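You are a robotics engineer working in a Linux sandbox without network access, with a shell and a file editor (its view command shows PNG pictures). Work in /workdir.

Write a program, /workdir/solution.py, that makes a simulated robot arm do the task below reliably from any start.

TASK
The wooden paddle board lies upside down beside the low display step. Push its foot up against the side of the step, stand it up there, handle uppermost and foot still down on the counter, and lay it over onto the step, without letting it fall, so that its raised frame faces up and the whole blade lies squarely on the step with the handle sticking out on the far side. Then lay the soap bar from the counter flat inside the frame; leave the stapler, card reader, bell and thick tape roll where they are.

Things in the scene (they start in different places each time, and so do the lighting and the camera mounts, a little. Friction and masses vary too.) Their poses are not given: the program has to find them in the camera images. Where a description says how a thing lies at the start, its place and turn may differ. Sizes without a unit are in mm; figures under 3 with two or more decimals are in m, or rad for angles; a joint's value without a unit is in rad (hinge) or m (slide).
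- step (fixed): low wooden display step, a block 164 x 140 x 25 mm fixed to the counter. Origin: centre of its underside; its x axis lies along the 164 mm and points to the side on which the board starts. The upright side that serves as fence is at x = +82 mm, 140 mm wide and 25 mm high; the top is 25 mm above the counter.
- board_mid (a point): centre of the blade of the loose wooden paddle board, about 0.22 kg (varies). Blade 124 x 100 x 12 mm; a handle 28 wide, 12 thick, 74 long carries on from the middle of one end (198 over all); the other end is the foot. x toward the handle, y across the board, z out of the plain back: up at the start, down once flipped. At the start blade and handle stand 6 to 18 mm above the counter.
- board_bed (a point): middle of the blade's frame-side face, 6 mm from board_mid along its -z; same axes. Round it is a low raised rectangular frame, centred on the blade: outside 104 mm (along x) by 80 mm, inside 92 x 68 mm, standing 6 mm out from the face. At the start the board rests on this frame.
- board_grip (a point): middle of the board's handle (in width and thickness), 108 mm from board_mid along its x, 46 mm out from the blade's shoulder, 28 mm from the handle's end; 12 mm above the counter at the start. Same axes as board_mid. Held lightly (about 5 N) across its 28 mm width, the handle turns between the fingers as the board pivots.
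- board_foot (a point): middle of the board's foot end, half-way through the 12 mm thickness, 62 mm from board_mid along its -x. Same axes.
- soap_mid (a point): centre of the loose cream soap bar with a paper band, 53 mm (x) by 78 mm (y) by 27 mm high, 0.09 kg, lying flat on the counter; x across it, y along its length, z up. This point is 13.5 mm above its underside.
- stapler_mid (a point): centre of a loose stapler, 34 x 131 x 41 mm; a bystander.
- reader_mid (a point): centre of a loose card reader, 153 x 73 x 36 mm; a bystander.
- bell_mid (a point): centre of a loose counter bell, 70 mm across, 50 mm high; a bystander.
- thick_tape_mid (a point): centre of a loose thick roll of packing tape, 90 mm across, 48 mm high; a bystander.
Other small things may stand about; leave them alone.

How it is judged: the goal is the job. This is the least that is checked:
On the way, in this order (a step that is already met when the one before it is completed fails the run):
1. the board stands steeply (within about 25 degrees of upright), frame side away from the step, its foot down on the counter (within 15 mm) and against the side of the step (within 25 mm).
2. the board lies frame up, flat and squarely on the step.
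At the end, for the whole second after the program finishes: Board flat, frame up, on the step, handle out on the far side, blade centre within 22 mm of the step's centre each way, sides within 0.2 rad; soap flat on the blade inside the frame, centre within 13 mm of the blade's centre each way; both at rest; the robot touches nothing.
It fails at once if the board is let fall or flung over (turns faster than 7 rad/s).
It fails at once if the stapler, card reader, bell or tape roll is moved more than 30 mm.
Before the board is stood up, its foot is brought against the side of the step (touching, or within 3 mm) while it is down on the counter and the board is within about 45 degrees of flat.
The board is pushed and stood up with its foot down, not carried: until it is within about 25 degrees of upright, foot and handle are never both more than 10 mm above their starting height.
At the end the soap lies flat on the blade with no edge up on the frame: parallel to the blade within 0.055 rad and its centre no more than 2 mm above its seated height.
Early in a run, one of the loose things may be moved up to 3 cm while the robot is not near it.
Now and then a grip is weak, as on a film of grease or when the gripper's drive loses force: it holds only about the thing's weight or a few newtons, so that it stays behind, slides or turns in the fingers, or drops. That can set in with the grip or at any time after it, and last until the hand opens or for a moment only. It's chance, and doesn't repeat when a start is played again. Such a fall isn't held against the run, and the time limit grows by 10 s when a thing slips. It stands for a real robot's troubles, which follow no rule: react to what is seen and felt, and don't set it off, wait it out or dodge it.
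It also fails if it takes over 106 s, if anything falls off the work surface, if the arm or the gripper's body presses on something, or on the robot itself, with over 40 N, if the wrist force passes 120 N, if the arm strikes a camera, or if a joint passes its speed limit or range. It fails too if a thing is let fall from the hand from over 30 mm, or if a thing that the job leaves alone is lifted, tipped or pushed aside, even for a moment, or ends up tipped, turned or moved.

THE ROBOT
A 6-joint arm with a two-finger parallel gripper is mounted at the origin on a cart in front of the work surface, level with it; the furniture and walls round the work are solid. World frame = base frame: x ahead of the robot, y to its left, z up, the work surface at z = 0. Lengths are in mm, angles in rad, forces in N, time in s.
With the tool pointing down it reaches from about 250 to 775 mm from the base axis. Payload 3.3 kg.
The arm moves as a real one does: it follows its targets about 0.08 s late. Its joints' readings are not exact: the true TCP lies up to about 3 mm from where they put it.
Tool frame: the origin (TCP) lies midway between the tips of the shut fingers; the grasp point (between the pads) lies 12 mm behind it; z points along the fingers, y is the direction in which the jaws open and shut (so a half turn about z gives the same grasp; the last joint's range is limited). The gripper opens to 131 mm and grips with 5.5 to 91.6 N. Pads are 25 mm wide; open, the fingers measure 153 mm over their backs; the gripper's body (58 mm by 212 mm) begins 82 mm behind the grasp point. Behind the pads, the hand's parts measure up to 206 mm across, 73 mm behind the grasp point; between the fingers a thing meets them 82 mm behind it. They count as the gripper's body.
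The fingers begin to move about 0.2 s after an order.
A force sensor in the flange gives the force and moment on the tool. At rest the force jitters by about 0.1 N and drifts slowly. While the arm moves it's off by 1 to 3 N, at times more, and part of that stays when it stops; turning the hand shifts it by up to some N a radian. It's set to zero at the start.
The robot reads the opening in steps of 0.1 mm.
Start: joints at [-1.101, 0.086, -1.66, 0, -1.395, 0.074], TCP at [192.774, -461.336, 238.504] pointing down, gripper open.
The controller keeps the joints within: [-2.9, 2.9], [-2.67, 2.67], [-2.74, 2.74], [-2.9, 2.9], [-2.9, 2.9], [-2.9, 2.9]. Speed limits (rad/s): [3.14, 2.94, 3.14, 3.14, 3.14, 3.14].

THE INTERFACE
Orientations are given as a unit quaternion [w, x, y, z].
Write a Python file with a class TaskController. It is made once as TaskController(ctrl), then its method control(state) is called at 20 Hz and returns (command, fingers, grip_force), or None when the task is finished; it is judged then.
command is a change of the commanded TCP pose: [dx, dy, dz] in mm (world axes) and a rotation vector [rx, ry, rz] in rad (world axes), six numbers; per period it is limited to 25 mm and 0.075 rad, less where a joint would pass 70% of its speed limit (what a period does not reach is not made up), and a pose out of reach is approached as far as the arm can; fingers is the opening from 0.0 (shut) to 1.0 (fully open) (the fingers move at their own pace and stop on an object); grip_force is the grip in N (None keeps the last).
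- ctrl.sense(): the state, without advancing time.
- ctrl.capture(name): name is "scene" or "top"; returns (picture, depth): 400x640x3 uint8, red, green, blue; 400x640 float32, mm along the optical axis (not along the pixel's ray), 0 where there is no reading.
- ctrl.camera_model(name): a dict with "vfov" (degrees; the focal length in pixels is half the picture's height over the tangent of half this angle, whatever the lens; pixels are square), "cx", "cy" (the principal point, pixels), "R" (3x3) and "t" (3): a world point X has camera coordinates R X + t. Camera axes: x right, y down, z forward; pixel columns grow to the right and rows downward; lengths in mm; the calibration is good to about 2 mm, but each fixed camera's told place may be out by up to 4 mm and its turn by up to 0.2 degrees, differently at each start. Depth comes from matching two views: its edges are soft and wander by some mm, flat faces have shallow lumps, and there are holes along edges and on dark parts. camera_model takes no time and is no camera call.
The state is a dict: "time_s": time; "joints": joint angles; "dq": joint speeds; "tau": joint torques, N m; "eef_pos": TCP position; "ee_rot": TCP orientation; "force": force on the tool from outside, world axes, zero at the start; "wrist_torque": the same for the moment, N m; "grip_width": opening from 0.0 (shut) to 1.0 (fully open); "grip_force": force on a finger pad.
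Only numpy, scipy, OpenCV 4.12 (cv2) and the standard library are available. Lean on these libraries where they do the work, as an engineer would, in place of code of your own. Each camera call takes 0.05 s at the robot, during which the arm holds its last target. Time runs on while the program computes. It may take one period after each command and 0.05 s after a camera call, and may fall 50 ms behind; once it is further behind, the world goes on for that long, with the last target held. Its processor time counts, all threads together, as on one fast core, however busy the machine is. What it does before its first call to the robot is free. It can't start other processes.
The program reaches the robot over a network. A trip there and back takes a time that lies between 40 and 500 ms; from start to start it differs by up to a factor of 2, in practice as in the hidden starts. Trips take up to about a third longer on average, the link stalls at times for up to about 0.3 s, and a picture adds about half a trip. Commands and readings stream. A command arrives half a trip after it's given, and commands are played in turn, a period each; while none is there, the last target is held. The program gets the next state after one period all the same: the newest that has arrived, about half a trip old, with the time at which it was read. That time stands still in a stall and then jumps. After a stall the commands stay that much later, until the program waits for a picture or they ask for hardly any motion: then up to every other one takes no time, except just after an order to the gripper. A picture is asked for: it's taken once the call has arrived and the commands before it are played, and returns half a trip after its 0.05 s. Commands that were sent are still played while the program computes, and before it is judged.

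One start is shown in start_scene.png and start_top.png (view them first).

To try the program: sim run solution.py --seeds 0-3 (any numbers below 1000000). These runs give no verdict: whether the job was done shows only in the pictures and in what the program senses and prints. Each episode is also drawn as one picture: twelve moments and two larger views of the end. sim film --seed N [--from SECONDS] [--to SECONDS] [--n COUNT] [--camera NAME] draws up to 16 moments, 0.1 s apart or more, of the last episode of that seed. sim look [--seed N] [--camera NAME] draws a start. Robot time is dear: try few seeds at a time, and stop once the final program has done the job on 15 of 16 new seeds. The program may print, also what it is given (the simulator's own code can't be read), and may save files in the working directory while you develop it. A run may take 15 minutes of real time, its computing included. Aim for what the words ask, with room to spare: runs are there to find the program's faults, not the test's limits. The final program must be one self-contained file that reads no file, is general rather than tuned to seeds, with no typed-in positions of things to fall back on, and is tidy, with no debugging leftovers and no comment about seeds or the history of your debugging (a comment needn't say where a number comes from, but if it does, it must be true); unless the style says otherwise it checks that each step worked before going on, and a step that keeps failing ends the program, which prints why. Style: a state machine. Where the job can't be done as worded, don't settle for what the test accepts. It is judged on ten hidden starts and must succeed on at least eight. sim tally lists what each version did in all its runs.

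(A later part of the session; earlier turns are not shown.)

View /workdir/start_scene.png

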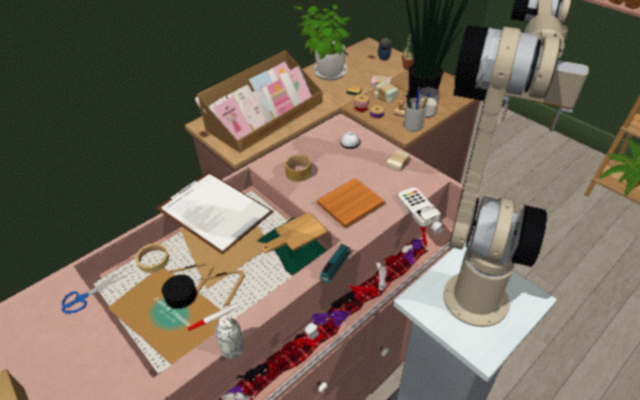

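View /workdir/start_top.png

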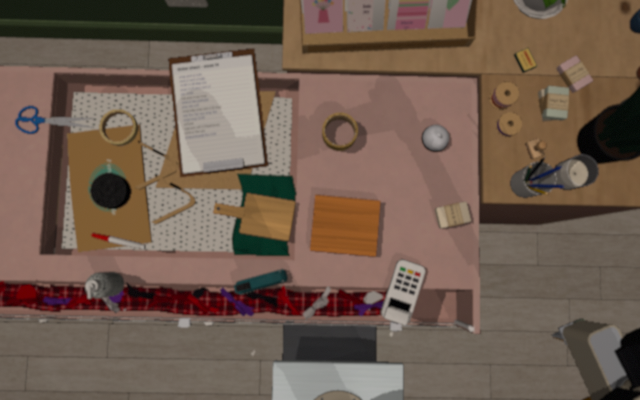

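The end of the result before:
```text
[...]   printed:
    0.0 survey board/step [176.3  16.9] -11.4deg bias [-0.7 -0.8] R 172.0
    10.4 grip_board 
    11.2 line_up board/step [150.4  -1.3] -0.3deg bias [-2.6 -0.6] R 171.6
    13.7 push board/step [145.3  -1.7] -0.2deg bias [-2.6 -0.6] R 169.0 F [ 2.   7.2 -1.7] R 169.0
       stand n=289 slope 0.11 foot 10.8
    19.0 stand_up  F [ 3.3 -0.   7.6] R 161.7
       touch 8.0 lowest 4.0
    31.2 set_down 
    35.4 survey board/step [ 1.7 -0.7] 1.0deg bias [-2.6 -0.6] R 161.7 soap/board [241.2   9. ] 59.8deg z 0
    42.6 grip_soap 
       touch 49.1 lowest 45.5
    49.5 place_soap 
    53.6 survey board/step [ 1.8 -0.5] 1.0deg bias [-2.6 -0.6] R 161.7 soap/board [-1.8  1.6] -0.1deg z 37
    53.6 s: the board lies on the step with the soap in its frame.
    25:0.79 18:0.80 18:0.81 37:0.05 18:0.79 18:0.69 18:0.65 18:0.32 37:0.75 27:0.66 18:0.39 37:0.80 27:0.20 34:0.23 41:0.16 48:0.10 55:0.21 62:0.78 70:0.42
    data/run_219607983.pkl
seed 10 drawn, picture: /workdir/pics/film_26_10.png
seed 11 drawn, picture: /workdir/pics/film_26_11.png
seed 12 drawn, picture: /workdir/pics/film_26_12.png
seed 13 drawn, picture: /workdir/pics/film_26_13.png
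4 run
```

```bash
cd /workdir; sed -n 1,50p solution.py; sed -n '/^class Hand/,$p' solution.py; awk 'length>110{print FILENAME": "FNR": "length}' solution.py
```

```text
"""Flip the paddle board onto the display step, then lay the soap in its frame.

The hand points down throughout. It holds the board's handle lightly, so that the handle turns
between the fingers and slides a little when the foot is pressed into the corner at the step.
Lengths are in mm, angles in rad, forces in N, times in s.
"""
from collections import Counter
from dataclasses import dataclass, replace
from enum import Enum, auto

import cv2
import numpy as np
from scipy import ndimage, optimize, stats
from scipy.spatial.transform import Rotation

# The things
STEP_LENGTH, STEP_WIDTH, STEP_HEIGHT = 164.0, 140.0, 25.0
BLADE_LENGTH, BLADE_WIDTH, BLADE_THICKNESS = 124.0, 100.0, 12.0
HANDLE_LENGTH, HANDLE_WIDTH = 74.0, 28.0
FRAME_HEIGHT, FRAME_INSET, FRAME_INSIDE = 6.0, 10.0, np.array([92.0, 68.0])
SOAP_LENGTH, SOAP_WIDTH, SOAP_HEIGHT = 78.0, 53.0, 27.0
FENCE = STEP_LENGTH / 2                               # from the step's centre
FOOT = BLADE_LENGTH / 2                               # from the blade's centre
HANDLE_HEIGHT = FRAME_HEIGHT + BLADE_THICKNESS / 2    # its middle, board upside down
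BED_HEIGHT = STEP_HEIGHT + BLADE_THICKNESS            # inside the frame, board on the step

# The robot
PERIOD = 0.05
FULL_OPENING = 131.0
PAD_WIDTH, FINGER_THICKNESS = 25.0, 11.0
BODY, BODY_HEIGHT = (58.0, 212.0), 85.0               # the gripper's body; its height over the tips
REACH = (250.0, 775.0)
WRIST_RANGE = 2.5                                     # what is used of the last joint's range
LIGHT_GRIP, FIRM_GRIP = 5.5, 20.0

# The plan
TRAVEL_HEIGHT = 100.0
HANDLE_TIP_HEIGHT = 4.0     # fingertips above the surface under the handle
SOAP_TIP_HEIGHT = 12.0      # fingertips above the soap's underside: clear of the frame
FINGER_PLAY = (7.0, 14.0)   # least and most room between an open finger and the thing
GRIP_FROM_FOOT = 172.0      # where the handle is taken
STAND_OFF = 6.0             # gap between foot and fence after lining up
OVERTRAVEL = 4.0            # how far the push goes on past the fence
ARC_SHRINK = 9.0            # shrinking of the arc's radius that keeps the foot in the corner
HANDLE_DRIFT = 14.0         # how far the turning handle works outwards, and upwards, in the fingers
DRAG_TILT = np.radians(8)   # tilt at which the board is drawn to the middle of the step
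BLADE_GOAL = -3.0           # along the step; leaves the fingers room beyond its far edge
CREEP_SPEED = 3.5           # where a touch is expected
MAX_TRIES = 4

class Hand:
    """The downward-pointing hand. Its motions are generators of one command per period."""

    def __init__(self, state):
        self.state = state
        self.target = np.array(state["eef_pos"], float)
        self.yaw = self.measured_yaw
        self.opening = FULL_OPENING
        self.grip = FIRM_GRIP
        self.held_width = None
        self.roomy_opening = FULL_OPENING   # how far there is room to open again

    @property
    def position(self):
        return np.array(self.state["eef_pos"], float)

    @property
    def measured_yaw(self):
        return azimuth(Rotation.from_quat(np.roll(self.state["ee_rot"], -1)).apply([1.0, 0.0, 0.0]))

    @property
    def force(self):
        return np.array(self.state["force"], float)

    @property
    def width(self):
        return self.state["grip_width"] * FULL_OPENING

    @property
    def time(self):
        return self.state["time_s"]

    def yaw_for(self, grip, end):
        """The nearest hand yaw for a grip from which the wrist can also turn to the end pose."""
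        def wrist(yaw):
            return max(abs(azimuth(grip.xy) - yaw), abs(azimuth(end.xy) - yaw - wrap(end.yaw - grip.yaw)))

        options = wrap(grip.yaw, np.pi) + np.pi * np.arange(-1, 2)
        return min(options, key=lambda yaw: (max(wrist(yaw), WRIST_RANGE), abs(yaw - self.yaw)))

    def command(self, target, yaw):
        """One period's command; fails if a held thing has left the fingers."""
        if self.held_width is not None and self.width < self.held_width - 6:
            self.held_width = None
            raise StepFailed("it slipped out of the fingers")
        change = np.r_[target - self.target, 0.0, 0.0, yaw - self.yaw]
        self.target, self.yaw = np.array(target, float), yaw
        return change, self.opening / FULL_OPENING, self.grip

    def wait(self, duration):
        for _ in range(round(duration / PERIOD)):
            yield self.command(self.target, self.yaw)

    def follow(self, path, duration, yaw=None):
        """Run along path(0..1), easing in and out."""
        start_yaw, turn = self.yaw, 0.0 if yaw is None else yaw - self.yaw
        for phase in np.linspace(0, np.pi, int(duration / PERIOD) + 2)[1:]:
            share = (1 - np.cos(phase)) / 2
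            yield self.command(path(share), start_yaw + share * turn)

    def move(self, goal, speed, yaw=None, turn_rate=0.8):
        start, goal = self.target, np.asarray(goal, float)
        turn = 0.0 if yaw is None else yaw - self.yaw
        wrist_turn = azimuth(goal) - azimuth(start) - turn
        duration = max(np.linalg.norm(goal - start) / speed, abs(turn) / turn_rate, abs(wrist_turn), 0.3)
        yield from self.follow(lambda share: start + share * (goal - start), duration, yaw)

    def move_z(self, z, speed):
        yield from self.move([*self.target[:2], z], speed)

    def settle(self, timeout=1.5):
        """Wait until the readings, which come late, show the arm at rest near its target."""
        yield from self.wait(0.2)
        mark, since, deadline = self.position, self.time, self.time + timeout
        while self.time - since < 0.14 and self.time < deadline:
            yield from self.wait(PERIOD)
            if np.linalg.norm(self.position - mark) > 0.4 or np.linalg.norm(self.position - self.target) > 5:
                mark, since = self.position, self.time

    def travel(self, goal, yaw):
        """Go to a pose over the top of everything, making up for any motion that was cut short."""
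        height = TRAVEL_HEIGHT if np.linalg.norm(goal[:2] - self.target[:2]) > 20 else goal[2]
        if self.target[2] < height:
            yield from self.move_z(height, 100)
        yield from self.move([*goal[:2], max(goal[2], height)], 270, yaw)
        if goal[2] < height:
            yield from self.move(goal, 110)
        for _ in range(2):
            yield from self.settle()
            yaw_error = wrap(self.measured_yaw - yaw)
            if np.linalg.norm(self.position - goal) < 4 and abs(yaw_error) < 0.03:
                return
            self.target, self.yaw = self.position, yaw + yaw_error
            yield from self.move(goal, 100, yaw)
        raise StepFailed("the hand did not reach its goal")

    def lower_until_touch(self, lowest, speed, threshold, slow_below=-np.inf):
        """Go down until the upward force grows by the threshold, then ease off.

        Returns the height of the touch, or None if there was none down to the lowest height.
        """
        baseline = self.force[2]
        deadline = self.time + (self.target[2] - lowest) / CREEP_SPEED + 2.0
        while self.force[2] - baseline < threshold:
            if self.time > deadline or self.position[2] < lowest + 0.7:
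                return None
            pace = CREEP_SPEED if self.target[2] < slow_below else speed
            # The target stays a short way ahead of the readings, also when the link stalls.
            z = max(self.target[2] - pace * PERIOD, self.position[2] - 2 - 0.4 * pace, lowest)
            yield self.command(np.r_[self.target[:2], min(z, self.target[2])], self.yaw)
        touch = self.position[2]
        yield self.command(np.r_[self.target[:2], touch], self.yaw)
        while self.force[2] - baseline > threshold / 2 and self.target[2] < touch + 2:
            yield self.command(self.target + [0.0, 0.0, CREEP_SPEED * PERIOD], self.yaw)
        yield from self.wait(0.2)
        return touch

    def close_on(self, width):
        """Shut the fingers firmly and check that they hold a thing of this width."""
        self.grip, self.roomy_opening = FIRM_GRIP, self.opening
        while self.opening > width - 4:
            self.opening -= 4
            yield from self.wait(PERIOD)
        self.opening = 0.0
        deadline = self.time + 2.0
        while self.state["grip_force"] < 0.6 * FIRM_GRIP and self.time < deadline:
            yield from self.wait(PERIOD)
        yield from self.wait(0.2)
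        if abs(self.width - width) > 5:
            raise StepFailed(f"the fingers stopped at {self.width:.0f} mm, not {width:.0f} mm")
        if self.state["grip_force"] < 0.5 * FIRM_GRIP:
            raise StepFailed("the grip is weak")
        self.held_width = width

    def let_go(self):
        self.held_width = None
        if self.opening == 0.0:
            self.opening = min(self.width + 24, self.roomy_opening)
            deadline = self.time + 2.0
            while self.width < self.opening - 3 and self.time < deadline:
                yield from self.wait(PERIOD)


# ---------------------------------------------------------------------------------------------
# The job

class State(Enum):
    SURVEY = auto()
    GRIP_BOARD = auto()
    REGRIP_BOARD = auto()
    LINE_UP = auto()
    PUSH = auto()
    STAND_UP = auto()
    LAY_OVER = auto()
    SET_DOWN = auto()
    CENTRE_BOARD = auto()
    GRIP_SOAP = auto()
    PLACE_SOAP = auto()
    WITHDRAW = auto()
    DONE = auto()


class TaskController:
    """Each state is a generator of commands that returns the next state.

    A failed check leads to a new grip while the board still lies flat under the hand, otherwise
    to WITHDRAW, after which SURVEY decides from a fresh picture where to take the job up again.
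    Poses of things are in the top camera's world coordinates; `bias` takes those to the arm's.
    """

    def __init__(self, ctrl):
        self.ctrl = ctrl
        self.hand = Hand(ctrl.sense())
        self.park = self.hand.position
        self.bias = np.zeros(2)
        self.scene_bias = np.zeros(2)   # from the top camera's coordinates to the scene camera's
        self.view = None                # the last top view with the arm out of the way
        self.step = self.board = self.soap = None
        self.soap_underside = 0.0
        self.soap_route = None          # the hand's poses for taking the soap and for laying it down
        self.soap_felt_seated = False
        self.radius = GRIP_FROM_FOOT    # from the board's foot to the fingers
        self.free_force = np.zeros(3)   # the force reading with the hand empty
        self.commands = self.run()

    def control(self, state):
        self.hand.state = state
        return next(self.commands, None)

    def run(self):
        handlers = {
            State.SURVEY: self.survey,
            State.GRIP_BOARD: self.grip_board,
            State.REGRIP_BOARD: self.regrip_board,
            State.LINE_UP: self.line_up,
            State.PUSH: self.push,
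            State.STAND_UP: self.stand_up,
            State.LAY_OVER: self.lay_over,
            State.SET_DOWN: self.set_down,
            State.CENTRE_BOARD: self.centre_board,
            State.GRIP_SOAP: self.grip_soap,
            State.PLACE_SOAP: self.place_soap,
            State.WITHDRAW: self.withdraw,
        }
        tries, state = Counter(), State.SURVEY
        while state is not State.DONE:
            if tries[state] == MAX_TRIES:
                print(f"Giving up: {state.name} was tried {MAX_TRIES} times and the job is not done.")
                return
            routine = state in (State.SURVEY, State.WITHDRAW)
            tries[state] += not routine
            try:
                state = yield from handlers[state]()
            except StepFailed as failure:
                print(f"{self.hand.time:.1f} s: {state.name} failed: {failure}.")
                tries[state] += routine
                state = State.REGRIP_BOARD if state in (State.LINE_UP, State.PUSH) else State.WITHDRAW
        print(f"{self.hand.time:.1f} s: the board lies on the step with the soap in its frame.")

    # ---- Helpers

    def arm_point(self, xy, z):
        return np.r_[xy + self.bias, z]

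    def pivot_point(self, grip):
        """The TCP for a grip at (distance from the fence, height) in the step's middle plane."""
        return self.arm_point(self.step.to_world([FENCE + grip[0], 0.0]),
                              grip[1] - HANDLE_HEIGHT + HANDLE_TIP_HEIGHT)

    def board_goal(self):
        return self.step.moved(BLADE_GOAL, np.pi)

    def find_step(self):
        score, rough = self.view.find(STEP, np.array([np.mean(REACH), 0.0]), np.mean(REACH))
        if score < 0.6:
            raise StepFailed("the step is not seen")
        step = self.view.refine(STEP, rough)
        _, board = self.view.find(BOARD_ON_COUNTER, step.xy, 300)
        self.step = step.facing(azimuth(board.xy - step.xy))
        # The two cameras' errors are independent: lean a little towards the scene camera.
        scene = View(self.ctrl, "scene")
        disagreement = scene.refine(STEP, scene.refine(STEP, step)).xy - step.xy
        if np.linalg.norm(disagreement) < 18:
            self.scene_bias, self.bias = disagreement, 0.35 * disagreement

    def find_board(self):
        """Update the board's pose; returns whether it lies on the step."""
        on_counter = self.view.find(BOARD_ON_COUNTER, self.step.moved(FENCE + FOOT).xy, 180)
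        on_step = self.view.find(BOARD_ON_STEP, self.step.xy, 90)
        flipped = on_step[0] > on_counter[0]
        score, rough = on_step if flipped else on_counter
        if score < 0.5:
            raise StepFailed("the board is not seen lying flat")
        self.board = self.view.refine(BOARD_ON_STEP if flipped else BOARD_ON_COUNTER, rough)
        return flipped

    def find_soap(self):
        """Update the soap's pose. Once it has been handled it may lie on, or lean on, the step."""
        if self.soap is None:
            levels, centre, radius = [0.0], self.step.xy, np.mean(REACH)
        else:
            levels, centre = np.linspace(0, BED_HEIGHT + FRAME_HEIGHT, 7), (self.soap.xy + self.board.xy) / 2
            radius = np.linalg.norm(self.soap.xy - centre) + 100
        matches = [(*self.view.find(SOAP.raised(z), centre, radius), z) for z in levels]
        score, rough, level = max(matches, key=lambda match: match[0])
        if score < 0.3:
            raise StepFailed("the soap is not seen lying flat")
        level = self.view.top_height(SOAP.raised(level), rough) - SOAP_HEIGHT
        support = min((0.0, STEP_HEIGHT, BED_HEIGHT), key=lambda z: abs(z - level))
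        self.soap_underside = support if abs(support - level) < 5 else level
        self.soap = self.view.refine(SOAP.raised(self.soap_underside), rough)

    def see_blade(self, expected):
        """The blade's pose on the counter, seen while the hand hides the handle."""
        view = View(self.ctrl, "top")
        score, rough = view.find(BLADE_ON_COUNTER, expected.xy, 45)
        if score < 0.3:
            raise StepFailed("the blade is not where it should be")
        return view.refine(BLADE_ON_COUNTER, rough).facing(expected.yaw)

    def board_is_square(self):
        offset = np.abs(self.step.to_local(self.board.to_world(BLADE_ON_COUNTER.outline))).max(axis=0)
        return (offset < STEP.outline[0] - 5).all() and abs(wrap(self.board.yaw - self.board_goal().yaw)) < 0.08

    def soap_is_seated(self):
        corners = np.abs(self.board.to_local(self.soap.to_world(SOAP.outline)))
        margin = (FRAME_INSIDE / 2 - corners).min()
        return abs(self.soap_underside - BED_HEIGHT) < 8 and margin > (0.0 if self.soap_felt_seated else 2.0)

    def board_stands(self):
        """Whether the scene camera sees the blade upright at the fence."""
        pose = Pose(self.step.moved(FENCE).xy + self.scene_bias, self.step.yaw)
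        out, across, z = View(self.ctrl, "scene").cloud(pose).T
        blade = (np.abs(out - BLADE_THICKNESS) < 35) & (np.abs(across) < 35) & (np.abs(z - FOOT) < 50)
        if blade.sum() < 100:
            return False
        slope, at_counter = stats.siegelslopes(out[blade], z[blade])
        return abs(slope) < 0.33 and abs(at_counter - BLADE_THICKNESS) < 18

    def descend_and_grip(self, xy, tip_height, width):
        hand = self.hand
        yield from hand.move(self.arm_point(xy, tip_height + 20), 30)
        if (yield from hand.lower_until_touch(tip_height, 15, 5.0)) is not None:
            raise StepFailed("the fingers came down on something")
        yield from hand.close_on(width)

    def choose_soap_grip(self, tip_height):
        """(turn, shift, width) of the most central grip, across if possible, with room for the fingers."""
        def merit(option):
            turn, shift, width = option
            room = self.view.finger_room(self.soap.moved(0, turn).moved(shift), width, tip_height)
            return min(room, 11) - 0.1 * abs(shift) - 1.0 * turn

        across = [(0.0, shift, SOAP_WIDTH) for shift in (0, -7, 7, -14, 14)]
        lengthwise = [(np.pi / 2, shift, SOAP_LENGTH) for shift in (0, -8, 8)]
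        return max(across + lengthwise, key=merit)

    def hover(self, grip, end, tip_height, width):
        """Bring the open fingers just above a thing, turned for taking it to the end pose."""
        self.hand.opening = self.view.opening_for(grip, width, tip_height)
        yield from self.hand.travel(self.arm_point(grip.xy, tip_height + 28), self.hand.yaw_for(grip, end))
        self.free_force = self.hand.force

    # ---- States

    def survey(self):
        """Look at everything and choose what is to be done next."""
        yield from self.hand.wait(PERIOD)
        self.view = View(self.ctrl, "top")
        if self.step is None:
            self.find_step()
        if not self.find_board():
            return State.GRIP_BOARD
        if not self.board_is_square():
            return State.CENTRE_BOARD
        self.find_soap()
        return State.DONE if self.soap_is_seated() else State.GRIP_SOAP

    def grip_board(self):
        """Take the handle, after a last look at whether the board has been moved."""
        self.radius = GRIP_FROM_FOOT
        self.view.erase(BOARD_ON_COUNTER, self.board)
        for _ in range(3):
            grip = self.board.moved(self.radius - FOOT)
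            yield from self.hover(grip, self.step.moved(FENCE - self.radius), HANDLE_TIP_HEIGHT, HANDLE_WIDTH)
            blade = self.see_blade(self.board)
            if np.linalg.norm(blade.moved(self.radius - FOOT).xy - grip.xy) < 4:
                yield from self.descend_and_grip(grip.xy, HANDLE_TIP_HEIGHT, HANDLE_WIDTH)
                return State.LINE_UP
            self.board = blade
        raise StepFailed("the board does not stay in one place")

    def regrip_board(self):
        yield from self.hand.let_go()
        return State.GRIP_BOARD

    def line_up(self):
        """Slide the board over the counter until its foot faces the middle of the fence."""
        hand, goal = self.hand, self.step.moved(FENCE + STAND_OFF + FOOT)
        for _ in range(3):
            yield from hand.move(self.pivot_point([STAND_OFF + self.radius, HANDLE_HEIGHT]), 55,
                                 hand.yaw + wrap(goal.yaw - self.board.yaw), turn_rate=0.3)
            yield from hand.wait(0.15)
            self.board = self.see_blade(goal)
            along, across = goal.to_local(self.board.xy)
            if abs(along) > 5 or abs(across) > 14 or abs(wrap(self.board.yaw - goal.yaw)) > 0.1:
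                raise StepFailed("the board did not follow the hand")
            # The fingers have centred the handle, so its sideways offset is the camera's error.
            error = self.step.to_local(self.board.moved(self.radius - FOOT).xy)[1]
            self.bias = self.bias - error * heading(self.step.yaw + np.pi / 2)
            self.radius -= along
            if abs(error) < 2.5 and abs(wrap(self.board.yaw - goal.yaw)) < 0.025:
                return State.PUSH
        raise StepFailed("the board does not line up with the step")

    def push(self):
        """Push the foot against the fence; the light grip limits the force."""
        hand = self.hand
        hand.grip = LIGHT_GRIP
        yield from hand.wait(0.3)
        baseline = hand.force
        yield from hand.move(self.pivot_point([self.radius - OVERTRAVEL, HANDLE_HEIGHT]), 12)
        yield from hand.settle()
        resistance = (hand.force - baseline)[:2] @ heading(self.step.yaw)
        self.board = self.see_blade(self.step.moved(FENCE + FOOT))
        gap = self.step.to_local(self.board.xy)[0] - FENCE - FOOT
        if gap > 4.5 or resistance < 3.0:
            raise StepFailed(f"the foot is not pressed to the fence (gap {gap:.1f} mm, {resistance:.1f} N)")
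        self.radius = self.step.to_local(hand.position[:2] - self.bias)[0] - FENCE
        return State.STAND_UP

    def stand_up(self):
        """Swing the handle up about the foot."""
        hand, radius = self.hand, self.radius

        def arc(share):
            angle = share * np.pi / 2
            return self.pivot_point(rising_grip(angle, radius - ARC_SHRINK * (1 - np.cos(angle))))

        yield from hand.follow(arc, 4.0)
        yield from hand.settle()
        if hand.force[2] - self.free_force[2] < 1.0:
            yield from hand.lower_until_touch(hand.position[2] - 6, CREEP_SPEED, 2.5)
        if not self.board_stands():
            yield from hand.move(arc(1), 20)
            yield from hand.follow(lambda share: arc(1 - share), 4.0)
            yield from hand.settle()
            raise StepFailed("the board is not seen standing at the fence")
        self.radius = hand.position[2] - HANDLE_TIP_HEIGHT + HANDLE_HEIGHT
        return State.LAY_OVER

    def lay_over(self):
        """Lean the board over the step's edge until nearly flat, then draw it to the middle."""
        hand = self.hand

        def arc(share):
            angle = np.pi / 2 + share * (np.pi / 2 - DRAG_TILT)
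            return self.pivot_point(leaning_grip(angle, self.radius - STEP_HEIGHT + 4 * share))

        yield from hand.move(arc(0), 20)
        yield from hand.follow(arc, 3.5)
        grip = self.board_goal().moved(self.radius + HANDLE_DRIFT - FOOT)
        hand.roomy_opening = self.view.opening_for(grip, HANDLE_WIDTH, HANDLE_TIP_HEIGHT)
        hand.grip = FIRM_GRIP   # keeps the blade in line while it slides
        yield from hand.move(self.arm_point(grip.xy, hand.target[2]), 40)
        hand.grip = LIGHT_GRIP
        yield from hand.wait(0.2)
        return State.SET_DOWN

    def set_down(self):
        """Lower the handle until the blade is felt to rest on the step."""
        hand = self.hand
        flat = self.pivot_point([0.0, STEP_HEIGHT + BLADE_THICKNESS / 2])[2]
        yield from hand.move_z(flat + 7, 20)
        yield from hand.settle()
        yield from hand.lower_until_touch(HANDLE_TIP_HEIGHT, 8, 2.0, slow_below=flat - HANDLE_DRIFT + 3)
        return State.WITHDRAW

    def centre_board(self):
        """Slide a board that lies askew on the step to its middle."""
        hand, tip_height = self.hand, STEP_HEIGHT + HANDLE_TIP_HEIGHT
        grip, end = (pose.moved(GRIP_FROM_FOOT - FOOT) for pose in (self.board, self.board_goal()))
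        yield from self.hover(grip, end, tip_height, HANDLE_WIDTH)
        yield from self.descend_and_grip(grip.xy, tip_height, HANDLE_WIDTH)
        yield from hand.move(self.arm_point(end.xy, tip_height), 40,
                             hand.yaw + wrap(end.yaw - grip.yaw), turn_rate=0.3)
        yield from hand.settle()
        return State.WITHDRAW

    def grip_soap(self):
        tip_height = self.soap_underside + SOAP_TIP_HEIGHT
        turn, shift, width = self.choose_soap_grip(tip_height)
        grip, end = (pose.moved(0, turn).moved(shift) for pose in (self.soap, self.board.facing(self.soap.yaw)))
        self.soap_felt_seated, self.soap_route = False, (grip, end)
        yield from self.hover(grip, end, tip_height, width)
        yield from self.descend_and_grip(grip.xy, tip_height, width)
        return State.PLACE_SOAP

    def place_soap(self):
        """Carry the soap low over what is in the way and feel it down inside the frame."""
        hand, (grip, end) = self.hand, self.soap_route
        obstacle = self.view.highest_between(self.soap.xy, self.board.xy, np.linalg.norm(SOAP.outline[0]) + 12)
        carry = max(obstacle, BED_HEIGHT + FRAME_HEIGHT) + 14 + SOAP_TIP_HEIGHT
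        seated = BED_HEIGHT + SOAP_TIP_HEIGHT
        yield from hand.move_z(carry, 70)
        yield from hand.move(self.arm_point(end.xy, carry), 150, hand.yaw + end.yaw - grip.yaw)
        yield from hand.move_z(seated + FRAME_HEIGHT + 4, 30)
        yield from hand.settle()
        touch = yield from hand.lower_until_touch(seated - 3.5, 6, 2.5, slow_below=seated + 2)
        self.soap_felt_seated = touch is not None and touch < seated + FRAME_HEIGHT / 2
        return State.WITHDRAW

    def withdraw(self):
        """Open the hand and take the arm out of the top camera's way."""
        yield from self.hand.let_go()
        ahead = azimuth(self.park)
        yield from self.hand.travel(self.park, np.clip(self.hand.yaw, ahead - 2.0, ahead + 2.0))
        return State.SURVEY
solution.py: 164: 115
solution.py: 177: 112
solution.py: 255: 119
solution.py: 562: 112
solution.py: 732: 112
solution.py: 741: 111
```

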